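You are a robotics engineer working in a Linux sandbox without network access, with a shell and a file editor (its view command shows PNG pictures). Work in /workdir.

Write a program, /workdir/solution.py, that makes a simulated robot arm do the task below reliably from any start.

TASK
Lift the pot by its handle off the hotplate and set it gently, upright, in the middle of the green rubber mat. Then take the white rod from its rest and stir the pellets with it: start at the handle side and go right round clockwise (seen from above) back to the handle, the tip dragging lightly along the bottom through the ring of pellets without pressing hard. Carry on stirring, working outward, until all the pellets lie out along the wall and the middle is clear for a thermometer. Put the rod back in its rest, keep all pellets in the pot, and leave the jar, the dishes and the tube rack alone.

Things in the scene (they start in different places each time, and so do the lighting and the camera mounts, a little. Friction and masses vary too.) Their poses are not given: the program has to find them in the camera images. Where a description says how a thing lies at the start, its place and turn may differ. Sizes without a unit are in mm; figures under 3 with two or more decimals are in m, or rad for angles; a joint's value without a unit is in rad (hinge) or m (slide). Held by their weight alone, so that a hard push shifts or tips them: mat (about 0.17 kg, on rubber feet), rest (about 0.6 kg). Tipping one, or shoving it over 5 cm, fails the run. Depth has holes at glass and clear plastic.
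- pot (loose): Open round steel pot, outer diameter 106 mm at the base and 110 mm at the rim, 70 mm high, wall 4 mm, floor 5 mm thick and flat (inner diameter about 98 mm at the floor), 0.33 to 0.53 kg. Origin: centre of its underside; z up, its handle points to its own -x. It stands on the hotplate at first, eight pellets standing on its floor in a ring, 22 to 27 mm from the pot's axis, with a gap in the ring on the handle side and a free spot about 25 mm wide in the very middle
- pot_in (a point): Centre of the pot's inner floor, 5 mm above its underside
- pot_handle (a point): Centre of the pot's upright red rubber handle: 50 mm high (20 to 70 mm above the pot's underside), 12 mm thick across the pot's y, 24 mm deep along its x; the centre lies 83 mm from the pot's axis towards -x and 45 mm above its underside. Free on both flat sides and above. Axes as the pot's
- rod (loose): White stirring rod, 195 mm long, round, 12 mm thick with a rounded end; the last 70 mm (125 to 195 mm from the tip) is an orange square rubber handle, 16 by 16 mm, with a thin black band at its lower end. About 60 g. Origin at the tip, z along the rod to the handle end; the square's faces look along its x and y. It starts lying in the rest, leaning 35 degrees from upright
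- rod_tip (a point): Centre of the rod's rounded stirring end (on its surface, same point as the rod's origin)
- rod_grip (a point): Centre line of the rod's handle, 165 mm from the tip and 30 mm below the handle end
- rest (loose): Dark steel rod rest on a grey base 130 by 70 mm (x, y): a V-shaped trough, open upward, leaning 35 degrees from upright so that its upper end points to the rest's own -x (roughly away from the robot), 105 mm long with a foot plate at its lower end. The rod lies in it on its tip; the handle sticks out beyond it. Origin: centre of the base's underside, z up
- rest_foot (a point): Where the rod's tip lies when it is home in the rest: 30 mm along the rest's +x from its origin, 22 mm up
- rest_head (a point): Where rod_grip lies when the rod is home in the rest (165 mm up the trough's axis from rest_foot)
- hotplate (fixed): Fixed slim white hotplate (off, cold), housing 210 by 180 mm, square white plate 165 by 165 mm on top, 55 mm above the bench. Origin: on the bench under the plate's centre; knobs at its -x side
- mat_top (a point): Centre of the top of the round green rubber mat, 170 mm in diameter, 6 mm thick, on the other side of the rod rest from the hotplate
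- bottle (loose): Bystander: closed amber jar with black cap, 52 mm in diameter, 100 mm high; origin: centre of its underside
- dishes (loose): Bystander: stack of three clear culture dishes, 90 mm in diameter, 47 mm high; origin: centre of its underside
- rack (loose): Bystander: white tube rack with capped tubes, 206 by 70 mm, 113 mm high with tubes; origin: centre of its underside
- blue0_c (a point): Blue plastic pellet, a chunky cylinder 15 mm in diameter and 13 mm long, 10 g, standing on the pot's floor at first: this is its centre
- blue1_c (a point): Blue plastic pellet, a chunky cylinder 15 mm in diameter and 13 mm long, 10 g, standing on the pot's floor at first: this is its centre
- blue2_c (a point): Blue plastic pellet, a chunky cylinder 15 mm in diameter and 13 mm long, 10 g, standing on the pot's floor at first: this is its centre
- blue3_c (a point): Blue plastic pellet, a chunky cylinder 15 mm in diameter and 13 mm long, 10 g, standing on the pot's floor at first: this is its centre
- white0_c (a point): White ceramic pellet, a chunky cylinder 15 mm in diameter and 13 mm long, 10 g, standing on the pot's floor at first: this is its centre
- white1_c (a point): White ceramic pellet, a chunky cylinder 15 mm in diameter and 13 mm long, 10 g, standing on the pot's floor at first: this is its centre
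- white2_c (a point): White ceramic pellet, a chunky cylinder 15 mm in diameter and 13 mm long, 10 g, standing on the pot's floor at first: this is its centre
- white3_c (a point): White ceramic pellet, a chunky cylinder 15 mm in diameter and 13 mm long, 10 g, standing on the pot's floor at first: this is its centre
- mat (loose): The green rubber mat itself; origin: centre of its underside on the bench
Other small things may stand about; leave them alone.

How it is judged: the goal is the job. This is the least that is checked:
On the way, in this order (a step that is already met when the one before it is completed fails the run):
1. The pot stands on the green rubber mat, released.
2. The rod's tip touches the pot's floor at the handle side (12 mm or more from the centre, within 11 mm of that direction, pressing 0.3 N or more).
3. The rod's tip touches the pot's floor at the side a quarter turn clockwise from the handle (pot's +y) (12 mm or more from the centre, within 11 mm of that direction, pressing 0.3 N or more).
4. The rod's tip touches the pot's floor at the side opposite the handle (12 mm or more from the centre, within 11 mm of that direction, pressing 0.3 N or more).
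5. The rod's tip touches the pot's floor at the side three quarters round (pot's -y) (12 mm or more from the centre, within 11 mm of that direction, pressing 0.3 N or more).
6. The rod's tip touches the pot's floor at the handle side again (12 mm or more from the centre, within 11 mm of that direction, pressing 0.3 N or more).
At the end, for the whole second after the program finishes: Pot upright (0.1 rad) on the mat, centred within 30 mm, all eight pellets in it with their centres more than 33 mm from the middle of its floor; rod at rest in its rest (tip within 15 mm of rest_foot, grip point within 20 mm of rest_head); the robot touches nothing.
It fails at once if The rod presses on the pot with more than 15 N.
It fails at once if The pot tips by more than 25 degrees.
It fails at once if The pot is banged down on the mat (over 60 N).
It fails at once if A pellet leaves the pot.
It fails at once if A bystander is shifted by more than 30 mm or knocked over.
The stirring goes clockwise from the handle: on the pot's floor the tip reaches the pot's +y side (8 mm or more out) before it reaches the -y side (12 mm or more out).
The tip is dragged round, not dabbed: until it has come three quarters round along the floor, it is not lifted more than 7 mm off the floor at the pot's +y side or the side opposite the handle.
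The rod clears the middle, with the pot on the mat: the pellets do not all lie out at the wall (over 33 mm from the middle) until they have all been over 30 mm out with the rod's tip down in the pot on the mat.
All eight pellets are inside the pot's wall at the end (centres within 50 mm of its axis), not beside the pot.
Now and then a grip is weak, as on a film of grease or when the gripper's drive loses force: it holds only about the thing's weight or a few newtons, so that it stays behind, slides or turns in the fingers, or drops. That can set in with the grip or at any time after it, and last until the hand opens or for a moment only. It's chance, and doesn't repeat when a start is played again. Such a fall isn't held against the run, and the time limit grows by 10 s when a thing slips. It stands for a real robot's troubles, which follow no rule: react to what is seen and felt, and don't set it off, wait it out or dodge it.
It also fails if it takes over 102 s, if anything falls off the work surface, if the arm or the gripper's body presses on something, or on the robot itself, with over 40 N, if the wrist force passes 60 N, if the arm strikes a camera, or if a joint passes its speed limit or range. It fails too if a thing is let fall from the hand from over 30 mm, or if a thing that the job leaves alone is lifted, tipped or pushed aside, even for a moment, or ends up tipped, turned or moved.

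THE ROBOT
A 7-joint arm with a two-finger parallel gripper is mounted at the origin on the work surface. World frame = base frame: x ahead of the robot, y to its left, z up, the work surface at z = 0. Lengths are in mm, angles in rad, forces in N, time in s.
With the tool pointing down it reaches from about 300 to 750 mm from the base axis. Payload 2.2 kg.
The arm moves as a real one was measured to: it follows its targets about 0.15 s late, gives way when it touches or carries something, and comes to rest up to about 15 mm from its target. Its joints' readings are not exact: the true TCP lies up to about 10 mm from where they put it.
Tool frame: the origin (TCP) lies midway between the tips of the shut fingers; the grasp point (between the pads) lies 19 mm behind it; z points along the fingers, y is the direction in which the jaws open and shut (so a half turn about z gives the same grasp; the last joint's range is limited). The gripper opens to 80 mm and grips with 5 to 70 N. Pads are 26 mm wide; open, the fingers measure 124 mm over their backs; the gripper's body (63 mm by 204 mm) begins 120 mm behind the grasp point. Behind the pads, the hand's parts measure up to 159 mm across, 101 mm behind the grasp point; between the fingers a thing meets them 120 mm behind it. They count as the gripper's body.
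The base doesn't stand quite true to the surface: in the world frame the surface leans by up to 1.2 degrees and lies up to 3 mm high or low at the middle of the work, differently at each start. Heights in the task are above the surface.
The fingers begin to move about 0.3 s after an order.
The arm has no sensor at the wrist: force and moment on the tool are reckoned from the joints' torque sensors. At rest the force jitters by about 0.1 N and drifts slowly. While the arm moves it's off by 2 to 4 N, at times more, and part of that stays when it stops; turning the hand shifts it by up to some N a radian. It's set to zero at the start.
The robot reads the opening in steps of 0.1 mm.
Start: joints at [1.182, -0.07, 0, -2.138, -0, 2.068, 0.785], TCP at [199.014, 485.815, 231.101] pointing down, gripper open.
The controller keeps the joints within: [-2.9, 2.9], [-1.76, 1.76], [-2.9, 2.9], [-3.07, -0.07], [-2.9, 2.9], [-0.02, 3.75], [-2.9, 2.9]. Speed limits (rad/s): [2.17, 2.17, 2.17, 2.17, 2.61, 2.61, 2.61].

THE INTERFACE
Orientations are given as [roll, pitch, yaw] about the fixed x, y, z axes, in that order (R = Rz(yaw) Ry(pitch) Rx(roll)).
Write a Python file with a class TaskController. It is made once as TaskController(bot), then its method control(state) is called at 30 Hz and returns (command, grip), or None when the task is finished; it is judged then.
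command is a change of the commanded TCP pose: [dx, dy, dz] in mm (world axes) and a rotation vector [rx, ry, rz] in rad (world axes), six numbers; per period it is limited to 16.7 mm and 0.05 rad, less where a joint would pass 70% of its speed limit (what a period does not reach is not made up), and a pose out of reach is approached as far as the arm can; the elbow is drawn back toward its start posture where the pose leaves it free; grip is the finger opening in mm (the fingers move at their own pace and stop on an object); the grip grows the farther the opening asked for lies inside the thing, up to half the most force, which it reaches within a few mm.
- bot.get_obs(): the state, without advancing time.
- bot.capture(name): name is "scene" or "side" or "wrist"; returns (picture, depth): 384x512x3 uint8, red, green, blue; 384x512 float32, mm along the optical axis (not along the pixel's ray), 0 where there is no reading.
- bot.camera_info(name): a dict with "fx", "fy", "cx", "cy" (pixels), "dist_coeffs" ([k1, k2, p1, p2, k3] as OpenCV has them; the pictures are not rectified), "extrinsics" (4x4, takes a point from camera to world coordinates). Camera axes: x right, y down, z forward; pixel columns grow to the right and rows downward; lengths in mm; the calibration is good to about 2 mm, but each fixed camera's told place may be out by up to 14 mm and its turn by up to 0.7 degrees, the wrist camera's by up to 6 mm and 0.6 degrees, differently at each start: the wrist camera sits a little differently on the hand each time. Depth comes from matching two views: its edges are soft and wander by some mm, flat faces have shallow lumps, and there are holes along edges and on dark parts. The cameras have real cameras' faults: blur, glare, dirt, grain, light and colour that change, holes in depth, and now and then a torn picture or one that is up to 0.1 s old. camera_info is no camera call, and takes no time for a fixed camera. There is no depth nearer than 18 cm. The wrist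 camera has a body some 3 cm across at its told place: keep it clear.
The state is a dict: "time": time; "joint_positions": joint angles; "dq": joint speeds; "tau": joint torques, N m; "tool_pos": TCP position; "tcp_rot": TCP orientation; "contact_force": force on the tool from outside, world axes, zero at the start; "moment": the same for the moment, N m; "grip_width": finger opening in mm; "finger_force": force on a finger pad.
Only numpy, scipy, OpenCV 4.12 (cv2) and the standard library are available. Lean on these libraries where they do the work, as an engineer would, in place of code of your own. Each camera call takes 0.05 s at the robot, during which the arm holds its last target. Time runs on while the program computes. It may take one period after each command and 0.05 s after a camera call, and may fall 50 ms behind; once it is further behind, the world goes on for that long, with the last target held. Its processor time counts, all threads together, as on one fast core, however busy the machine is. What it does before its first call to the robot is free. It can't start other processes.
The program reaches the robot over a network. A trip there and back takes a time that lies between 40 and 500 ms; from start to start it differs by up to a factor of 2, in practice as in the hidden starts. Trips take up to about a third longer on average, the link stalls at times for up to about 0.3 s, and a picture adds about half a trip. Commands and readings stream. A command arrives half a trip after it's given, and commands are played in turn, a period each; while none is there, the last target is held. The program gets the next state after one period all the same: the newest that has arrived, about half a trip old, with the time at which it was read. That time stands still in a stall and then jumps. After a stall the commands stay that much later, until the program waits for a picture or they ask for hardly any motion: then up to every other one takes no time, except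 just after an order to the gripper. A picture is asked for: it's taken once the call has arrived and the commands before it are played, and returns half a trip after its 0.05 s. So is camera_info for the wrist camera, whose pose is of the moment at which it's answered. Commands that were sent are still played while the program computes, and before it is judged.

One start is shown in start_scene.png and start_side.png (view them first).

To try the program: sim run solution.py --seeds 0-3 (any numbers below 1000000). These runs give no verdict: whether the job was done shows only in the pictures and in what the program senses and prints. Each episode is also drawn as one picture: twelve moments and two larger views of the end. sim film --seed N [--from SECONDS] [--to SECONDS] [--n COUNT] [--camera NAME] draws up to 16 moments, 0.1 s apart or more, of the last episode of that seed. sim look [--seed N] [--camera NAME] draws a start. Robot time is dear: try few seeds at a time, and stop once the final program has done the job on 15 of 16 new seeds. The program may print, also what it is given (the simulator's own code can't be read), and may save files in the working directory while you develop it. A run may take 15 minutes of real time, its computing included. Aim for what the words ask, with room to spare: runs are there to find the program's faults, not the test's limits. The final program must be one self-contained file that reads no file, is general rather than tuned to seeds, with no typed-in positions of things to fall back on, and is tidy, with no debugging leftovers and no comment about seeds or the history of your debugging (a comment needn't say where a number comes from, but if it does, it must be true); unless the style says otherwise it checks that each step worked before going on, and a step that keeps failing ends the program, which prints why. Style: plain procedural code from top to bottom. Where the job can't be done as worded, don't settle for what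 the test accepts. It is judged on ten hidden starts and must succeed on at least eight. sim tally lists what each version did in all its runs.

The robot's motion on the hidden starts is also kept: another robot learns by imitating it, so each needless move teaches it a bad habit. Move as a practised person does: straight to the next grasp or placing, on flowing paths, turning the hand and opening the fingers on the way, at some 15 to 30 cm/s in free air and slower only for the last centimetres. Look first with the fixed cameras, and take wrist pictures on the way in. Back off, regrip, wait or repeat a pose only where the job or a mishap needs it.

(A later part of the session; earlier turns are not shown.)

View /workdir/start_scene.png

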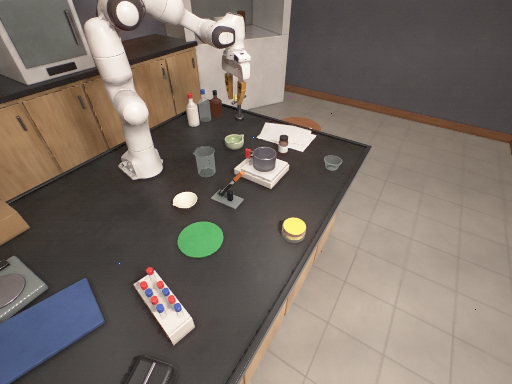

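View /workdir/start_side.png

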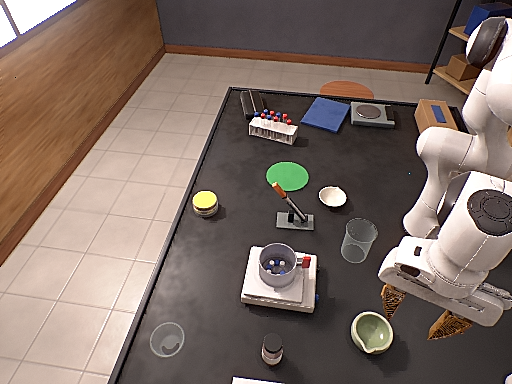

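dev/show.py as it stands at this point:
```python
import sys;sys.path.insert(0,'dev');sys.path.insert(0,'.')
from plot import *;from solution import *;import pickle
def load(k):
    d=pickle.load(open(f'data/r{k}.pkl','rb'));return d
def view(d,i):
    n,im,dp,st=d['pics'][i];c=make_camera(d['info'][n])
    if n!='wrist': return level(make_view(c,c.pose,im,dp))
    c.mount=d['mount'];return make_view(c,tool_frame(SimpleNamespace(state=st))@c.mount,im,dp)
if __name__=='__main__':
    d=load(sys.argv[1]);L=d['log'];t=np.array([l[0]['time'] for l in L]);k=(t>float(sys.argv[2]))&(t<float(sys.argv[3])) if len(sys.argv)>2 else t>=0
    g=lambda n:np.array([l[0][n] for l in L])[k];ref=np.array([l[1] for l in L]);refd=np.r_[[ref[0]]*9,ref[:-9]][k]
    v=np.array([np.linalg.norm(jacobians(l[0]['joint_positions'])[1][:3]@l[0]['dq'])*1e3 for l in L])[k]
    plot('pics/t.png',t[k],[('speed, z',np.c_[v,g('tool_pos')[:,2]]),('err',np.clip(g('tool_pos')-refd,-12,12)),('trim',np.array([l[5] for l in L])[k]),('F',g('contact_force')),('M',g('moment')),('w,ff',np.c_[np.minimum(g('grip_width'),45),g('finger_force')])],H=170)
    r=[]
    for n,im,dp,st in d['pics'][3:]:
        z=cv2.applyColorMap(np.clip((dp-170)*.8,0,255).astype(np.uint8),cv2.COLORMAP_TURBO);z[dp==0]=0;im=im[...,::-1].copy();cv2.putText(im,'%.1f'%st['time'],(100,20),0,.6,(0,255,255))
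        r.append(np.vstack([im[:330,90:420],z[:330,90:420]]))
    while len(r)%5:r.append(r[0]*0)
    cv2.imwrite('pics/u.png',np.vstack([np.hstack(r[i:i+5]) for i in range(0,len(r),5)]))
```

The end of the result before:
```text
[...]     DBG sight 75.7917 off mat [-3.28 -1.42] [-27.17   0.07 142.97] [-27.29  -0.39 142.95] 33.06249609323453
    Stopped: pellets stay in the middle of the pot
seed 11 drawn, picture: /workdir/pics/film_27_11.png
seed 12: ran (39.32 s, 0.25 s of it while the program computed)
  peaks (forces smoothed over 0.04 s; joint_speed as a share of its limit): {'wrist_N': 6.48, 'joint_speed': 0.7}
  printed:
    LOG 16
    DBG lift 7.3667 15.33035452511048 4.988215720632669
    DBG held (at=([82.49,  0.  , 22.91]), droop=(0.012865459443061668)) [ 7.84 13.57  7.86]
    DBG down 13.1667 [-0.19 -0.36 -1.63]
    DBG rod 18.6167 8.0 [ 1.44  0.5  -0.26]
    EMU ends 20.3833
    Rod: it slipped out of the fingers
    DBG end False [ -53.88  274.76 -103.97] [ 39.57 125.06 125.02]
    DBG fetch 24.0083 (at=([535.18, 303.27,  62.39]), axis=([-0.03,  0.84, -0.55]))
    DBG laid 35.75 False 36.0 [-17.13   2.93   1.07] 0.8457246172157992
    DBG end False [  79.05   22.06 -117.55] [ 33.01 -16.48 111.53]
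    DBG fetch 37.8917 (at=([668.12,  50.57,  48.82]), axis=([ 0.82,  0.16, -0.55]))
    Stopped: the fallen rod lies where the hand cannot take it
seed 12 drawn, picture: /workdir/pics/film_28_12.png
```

```bash
cd /workdir; python3 dev/show.py 16; cp pics/u.png pics/w.png; python3 dev/show.py 15; cp pics/t.png pics/v.png; python3 dev/m.py 15
```

View /workdir/pics/u.png

View /workdir/pics/film_28_12.png

View /workdir/pics/w.png

```text
Traceback (most recent call last):
  File "/workdir/dev/m.py", line 8, in <module>
    t=np.array([l[0]['time'] for l in L]);p=np.array([l[0]['tool_pos'] for l in L]);R=Rotation.from_euler('xyz',[l[0]['tcp_rot'] for l in L]);T=p+R.apply(tip)-f0
                                                                                                                                                  ~~~~~~~^^^^^
  File "scipy/spatial/transform/_rotation.pyx", line 2579, in scipy.spatial.transform._rotation.Rotation.apply
IndexError: tuple index out of range
```

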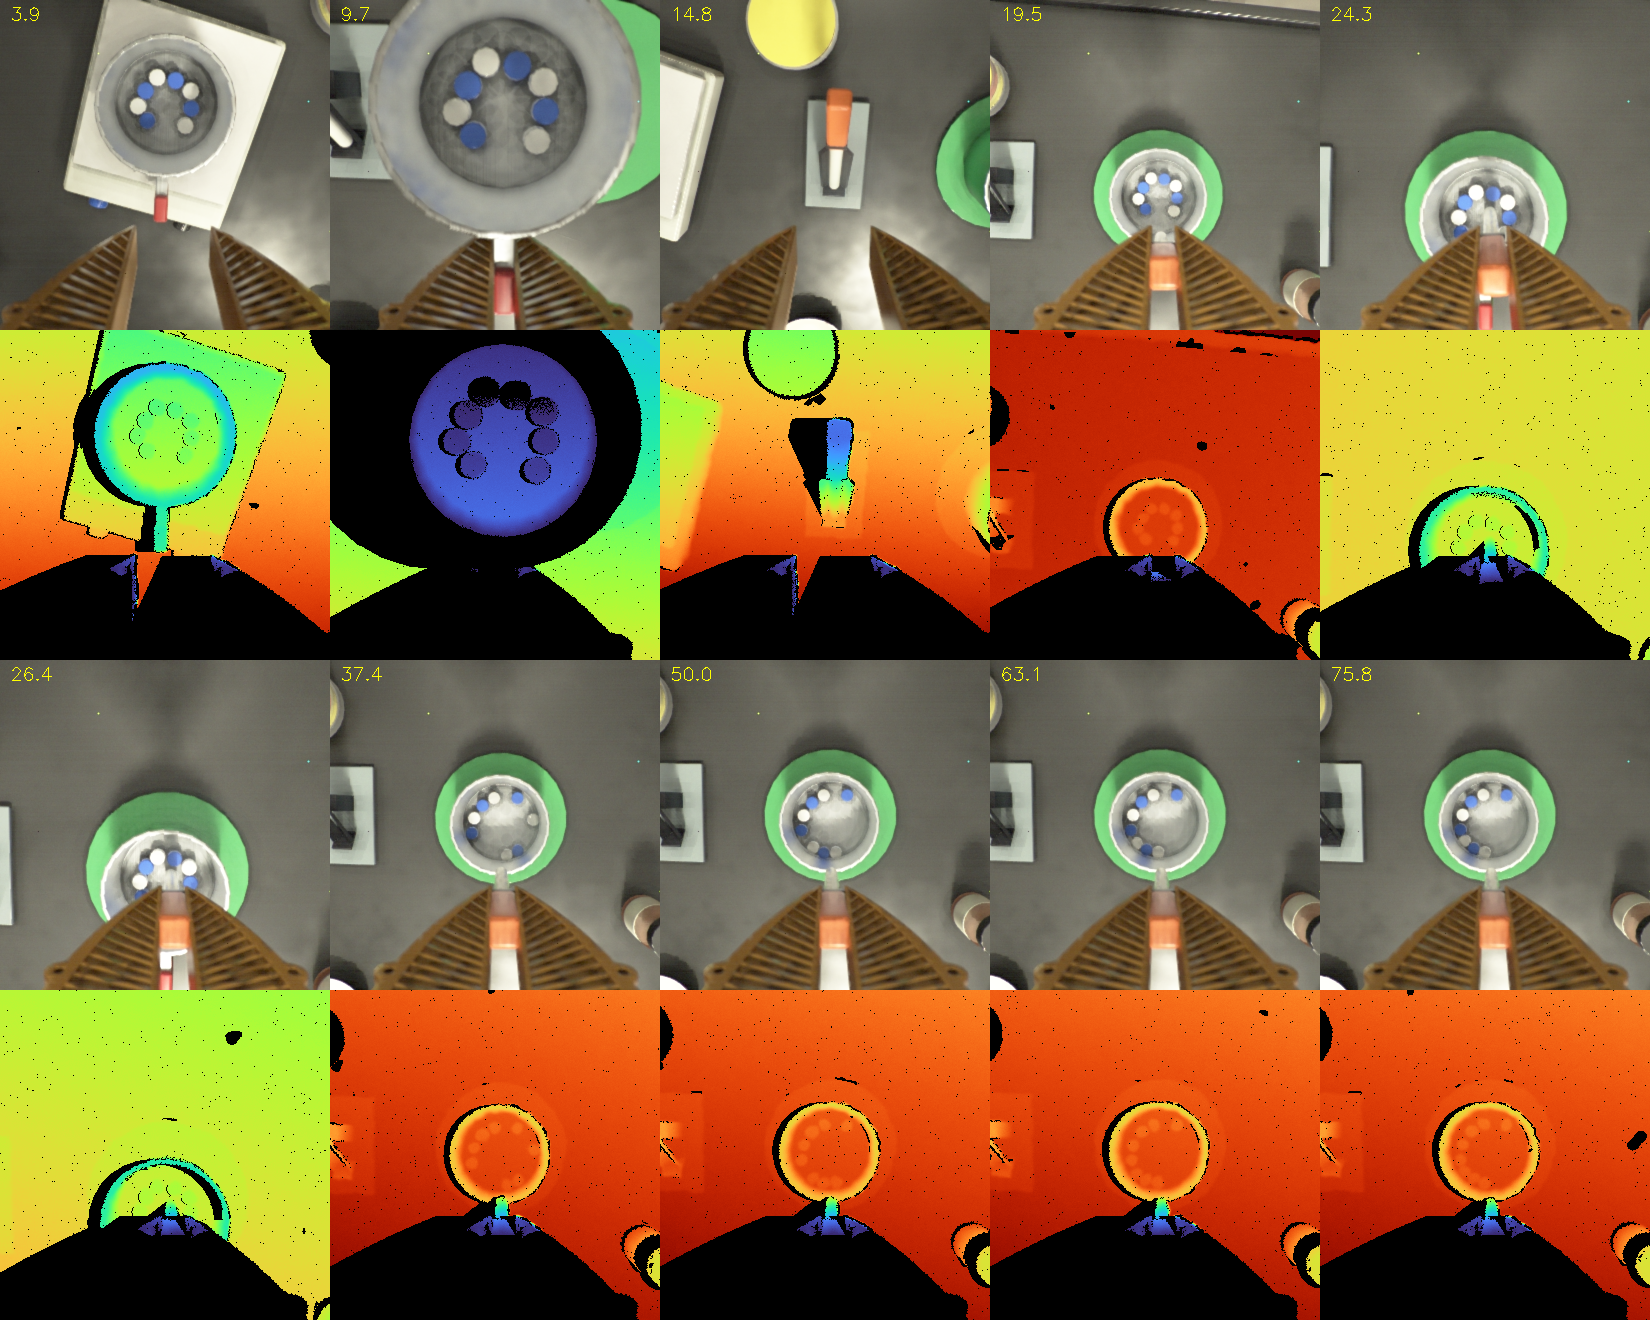

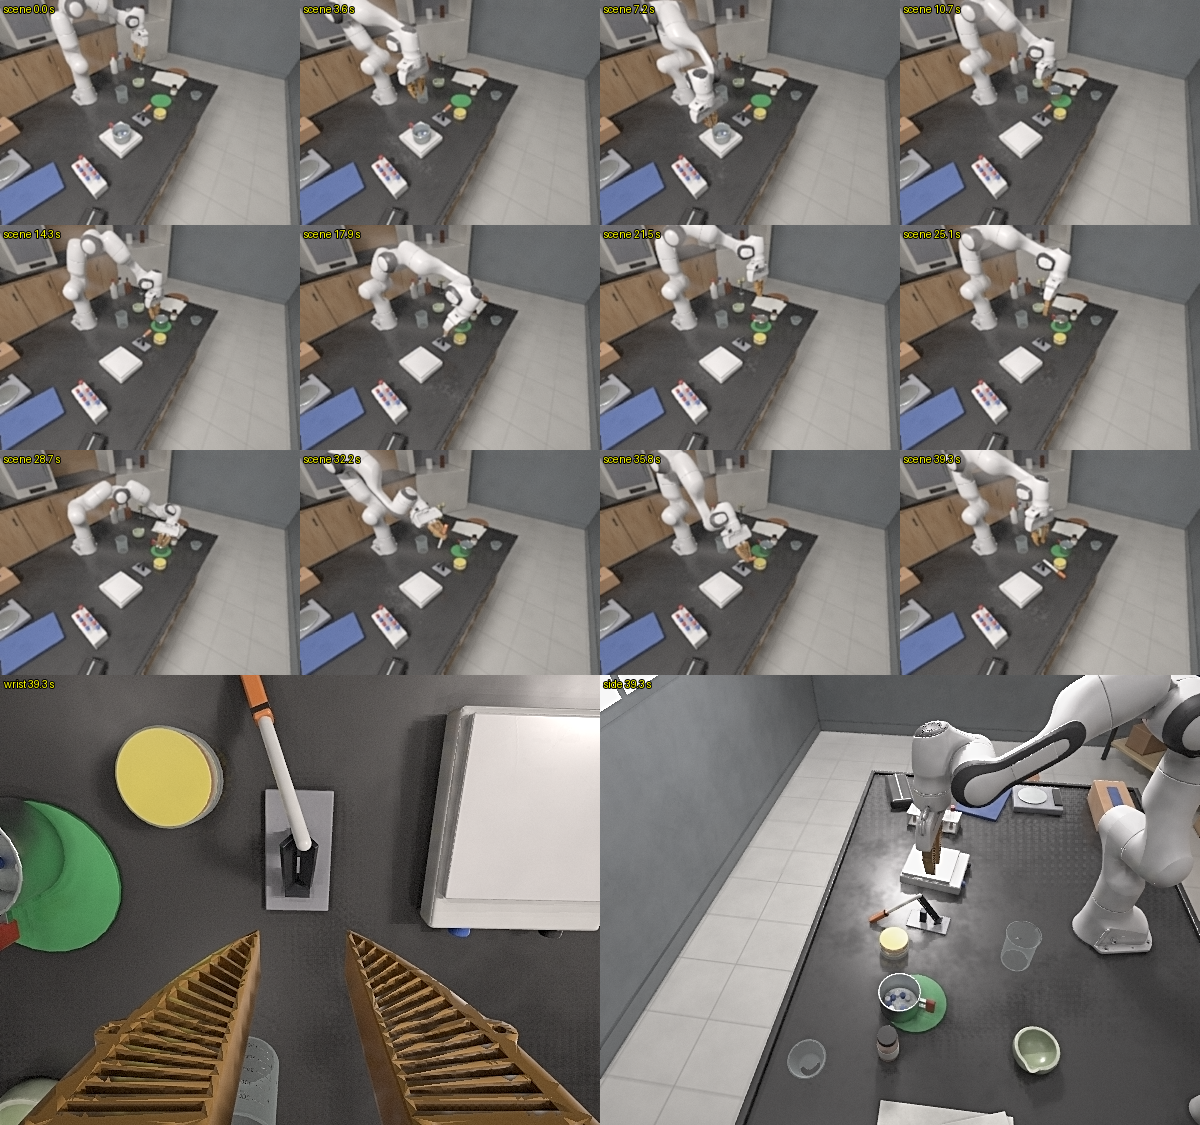

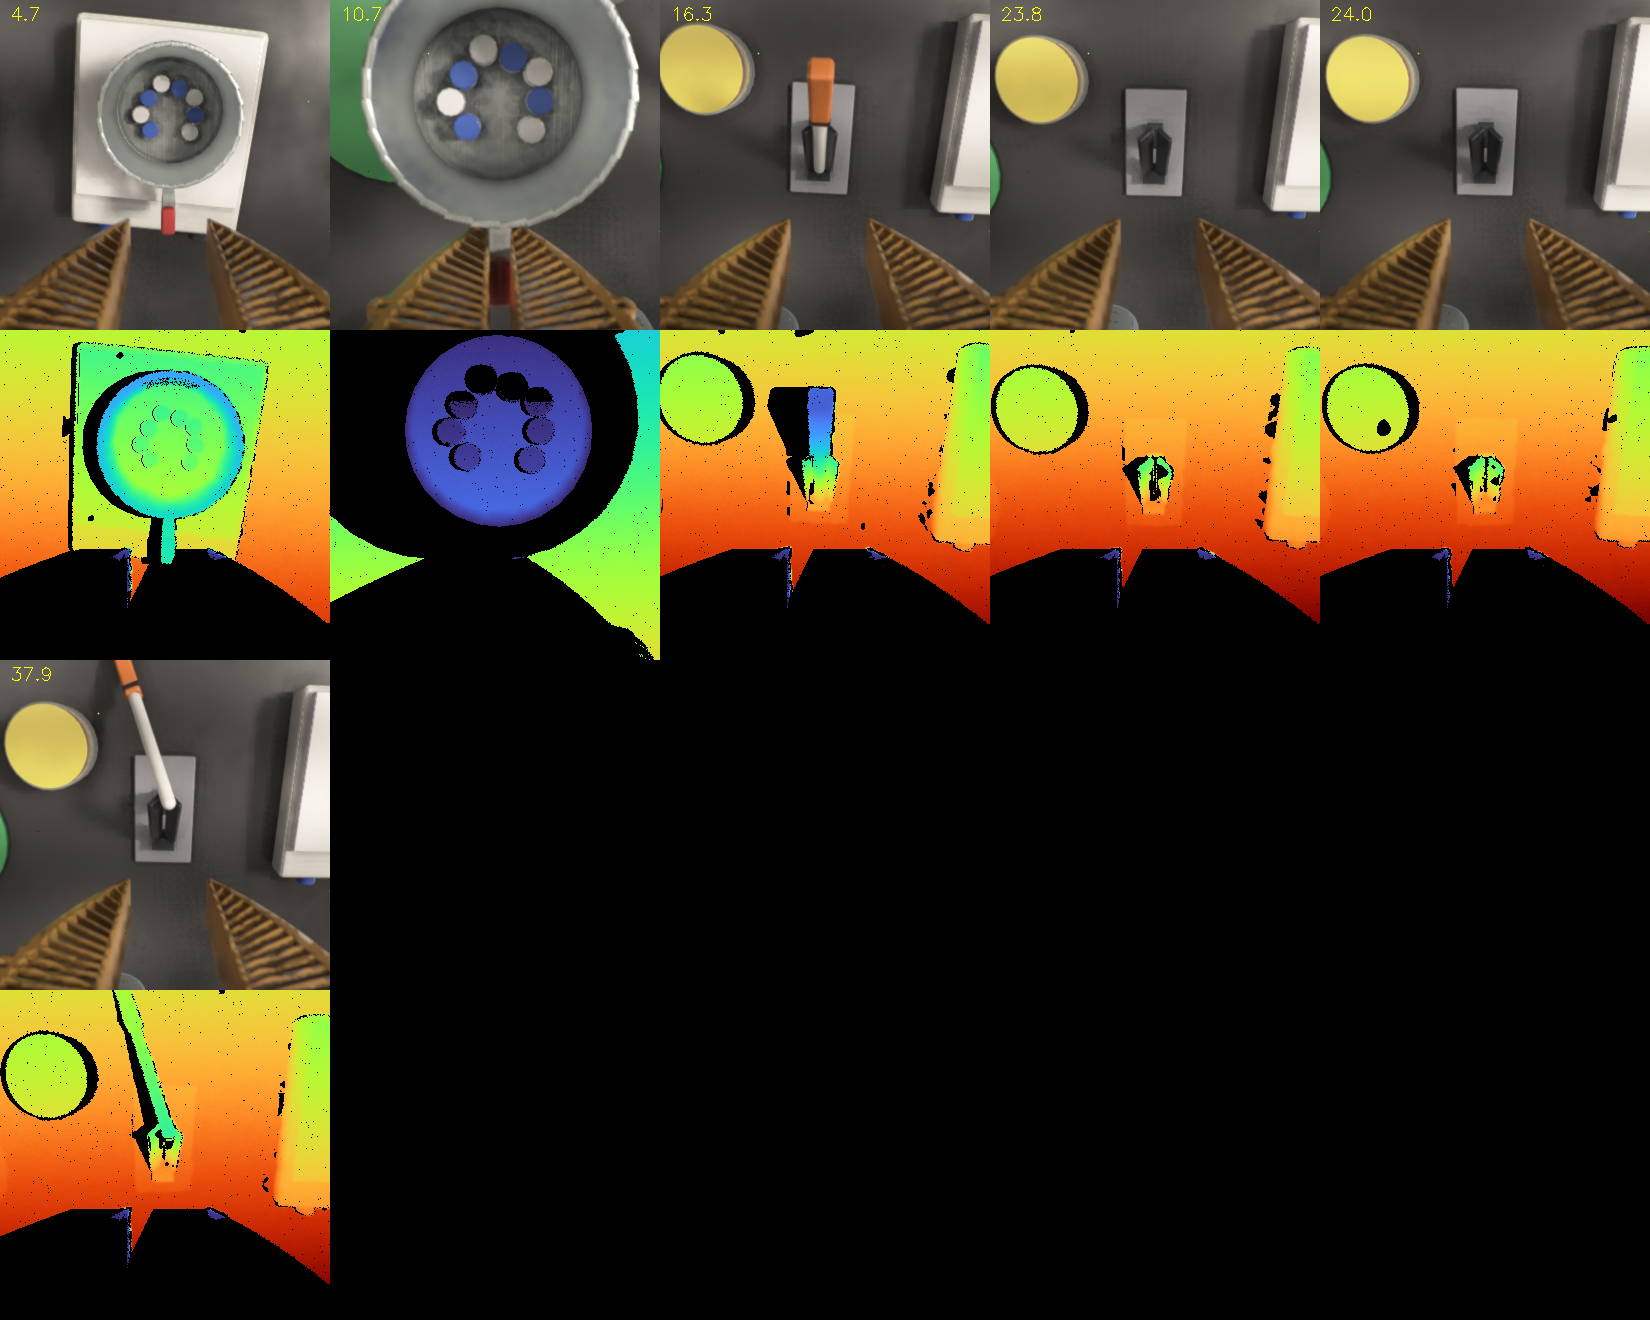

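```bash
cd /workdir; cat > dev/q.py <<'E'
import sys;sys.path.insert(0,'dev')
from show import *
np.set_printoptions(precision=1,suppress=True,linewidth=170)
d=load(15);L=d['log'];ims=[]
t=np.array([l[0]['time'] for l in L]);p=np.array([l[0]['tool_pos'] for l in L]);R=Rotation.from_euler('xyz',[l[0]['tcp_rot'] for l in L]);tip=np.array([-27,0,143.])
for i,(a,b) in zip((9,10,11,12),((27,36),(39.4,48.4),(52.2,61.2),(65.2,74.3))):
    v=view(d,i);P=find_pot(v,6);f=P.at+5*v.up;T=p+R.apply(tip)-f;on=(t>a)&(t<b);print(v.plane*100,f,P.score)
    xs,ys=np.meshgrid(np.arange(55,-55,-.25),np.arange(55,-55,-.25),indexing='ij');X=np.dstack([xs,ys,0*xs+13])+f
    im=cv2.remap(d['pics'][i][1][...,::-1].copy(),project(v.camera,v.pose,X).reshape(440,440,2).astype(np.float32),None,2)
    cv2.circle(im,(220,220),102,(0,255,255));cv2.circle(im,(220,220),196,(0,255,255));cv2.polylines(im,[(T[on][:,[1,0]]*-4+220).astype(np.int32)],0,(0,0,255))
    z=np.zeros_like(im)
    for q,h in zip(v.points-f,v.height):
        if abs(q[:2]).max()<55:cv2.circle(z,(int(220-4*q[1]),int(220-4*q[0])),2,cv2.applyColorMap(np.uint8([[min(255,max(0,h*3))]]),cv2.COLORMAP_TURBO)[0,0].tolist(),-1)
    cv2.circle(z,(220,220),196,(255,255,255));ims.append(np.vstack([im,z]))
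cv2.imwrite('pics/t.png',np.hstack(ims))
E
python3 dev/q.py
```

View /workdir/pics/t.png

View /workdir/pics/v.png

```text
[    1.6    -3.7 -1712.3] [ 614.7 -301.    14.9] 0.6271351
[    1.6    -3.7 -1724.7] [ 614.6 -300.9   14.7] 0.58035713
[    1.5    -3.7 -1708.7] [ 614.4 -300.7   14.5] 0.5762811
[    1.6    -3.7 -1730.7] [ 614.7 -301.1   15. ] 0.5703287
```

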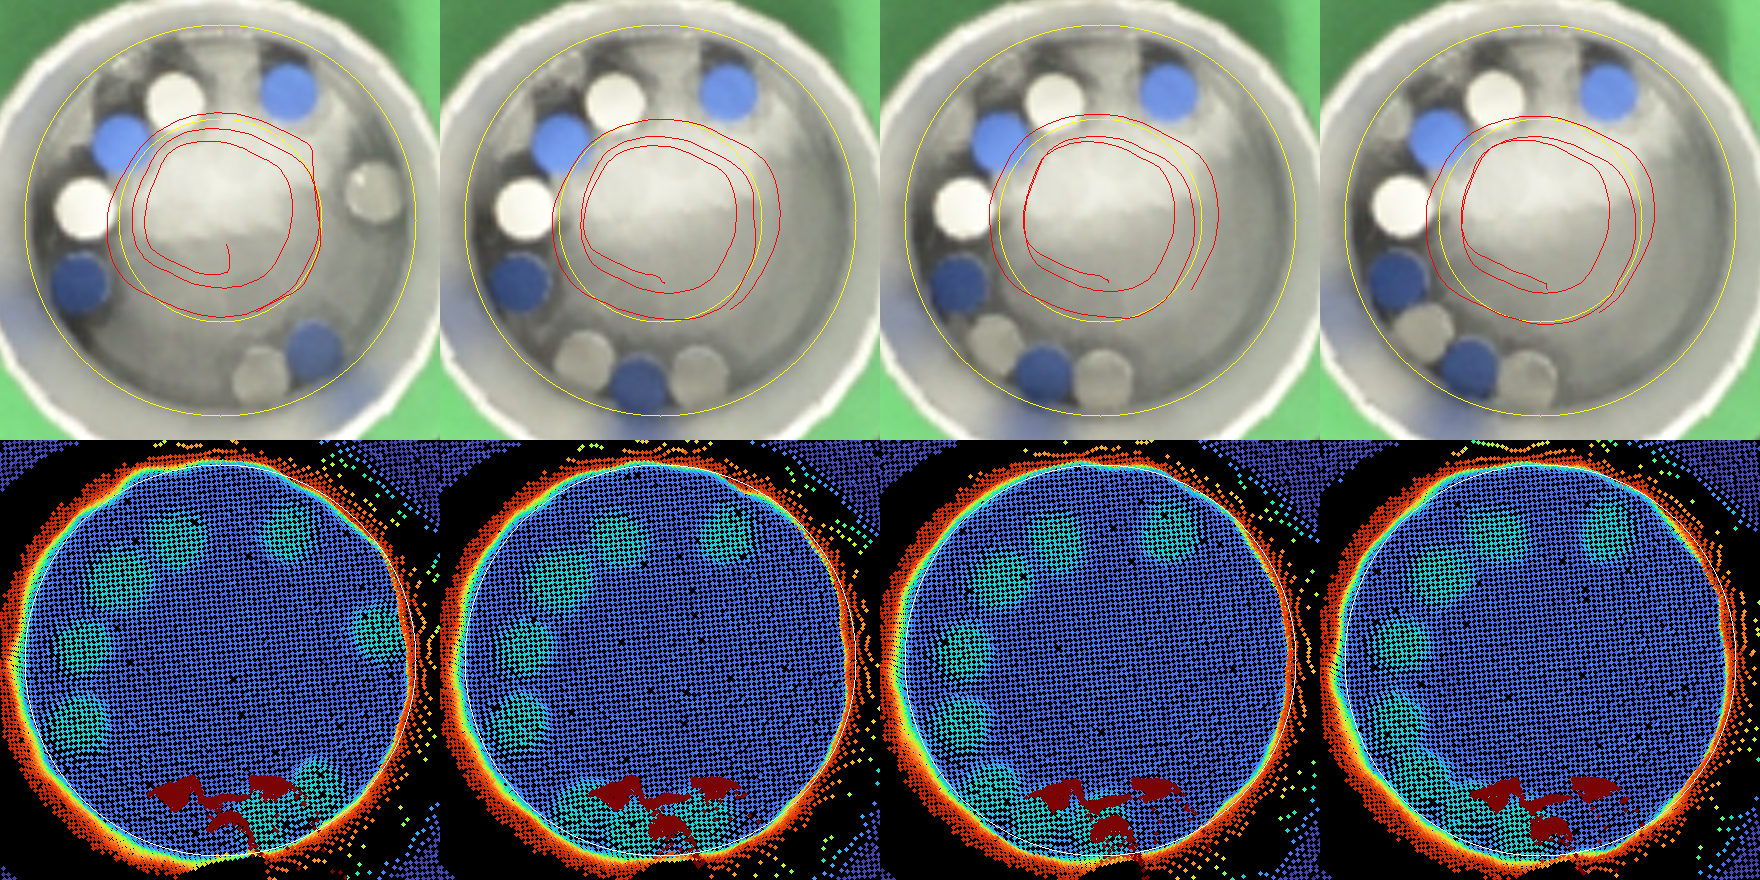

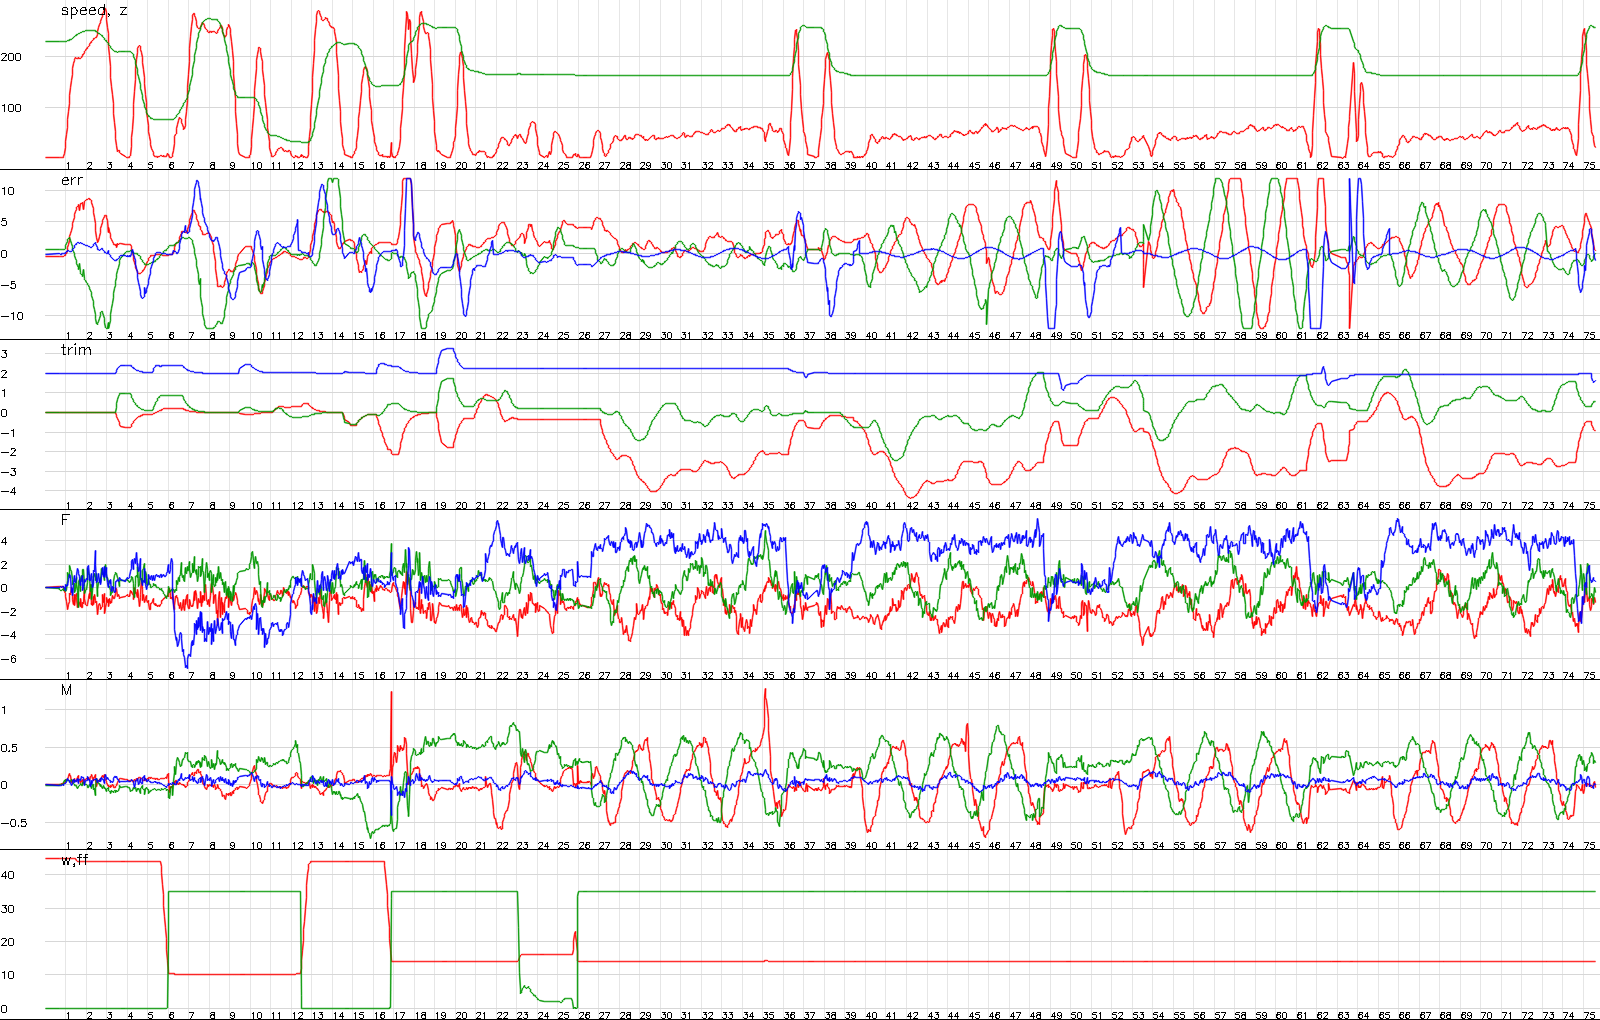

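```bash
cd /workdir; sim film --seed 11 --from 71.3 --to 74.3 --n 16 --camera wrist; f=$(ls -t pics/part* | head -1); python3 - <<E
import cv2,numpy as np
im=cv2.imread("$f");print(im.shape);h,w=im.shape[0]//4,im.shape[1]//4
T=[cv2.resize(im[i*h:(i+1)*h,j*w:(j+1)*w][int(.38*h):int(.78*h),int(.35*w):int(.65*w)],(400,400),interpolation=cv2.INTER_CUBIC) for i in range(4) for j in range(4)]
for t in T: t[:,200]=(0,255,255);t[160]=(0,255,255)
cv2.imwrite('pics/t.png',np.vstack([np.hstack(T[i:i+4]) for i in range(0,16,4)]))
E
cat > dev/r.py <<'E'
import sys;sys.path.insert(0,'dev')
from show import *
np.set_printoptions(precision=2,suppress=True,linewidth=170)
d=load(15)
for i in (6,7,8,9):
    v=view(d,i);P=find_pot(v,6,np.array([614,-300]));print(v.plane*[100,100,1],P and P.at+5*v.up,refine_mat(v,np.array([617,-300,0])))
for k,a,b,tip in((15,40,48,[-27,0,143]),(14,24.5,32,[-26,1.6,148.6]),(9,24,31.5,[-27,0,148]),(10,24,31.5,[-27,0,147])):
    d=load(k);L=[l[0] for l in d['log'] if a<l[0]['time']<b];T=np.array([where(SimpleNamespace(state=s),np.array(tip)) for s in L])
    print(k,'touch slope',np.linalg.lstsq(np.c_[T[:,:2],T[:,0]*0+1],T[:,2],rcond=None)[0][:2]*100,'camera slope',view(d,6).plane[:2]*100)
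E
python3 dev/r.py
```

View /workdir/pics/t.png

```text
picture: /workdir/pics/part_2_11.png
(900, 1200, 3)
[  1.55  -3.41 -15.4 ] [ 614.05 -299.64   15.32] [ 618.98 -297.58   10.37]
[  1.68  -3.51 -17.01] [ 615.38 -296.26   14.7 ] [ 619.   -294.81    9.76]
[  1.76  -3.67 -18.3 ] None [ 619.37 -295.48    9.44]
[  1.61  -3.72 -17.12] [ 614.68 -300.99   14.94] [ 617.87 -299.44    9.99]
15 touch slope [ 1.14 -0.99] camera slope [ 1.55 -3.41]
14 touch slope [0.19 0.15] camera slope [ 0.57 -2.48]
9 touch slope [-0.63  0.5 ] camera slope [-0.13 -1.2 ]
10 touch slope [-0.82  0.15] camera slope [ 1.71 -0.79]
```

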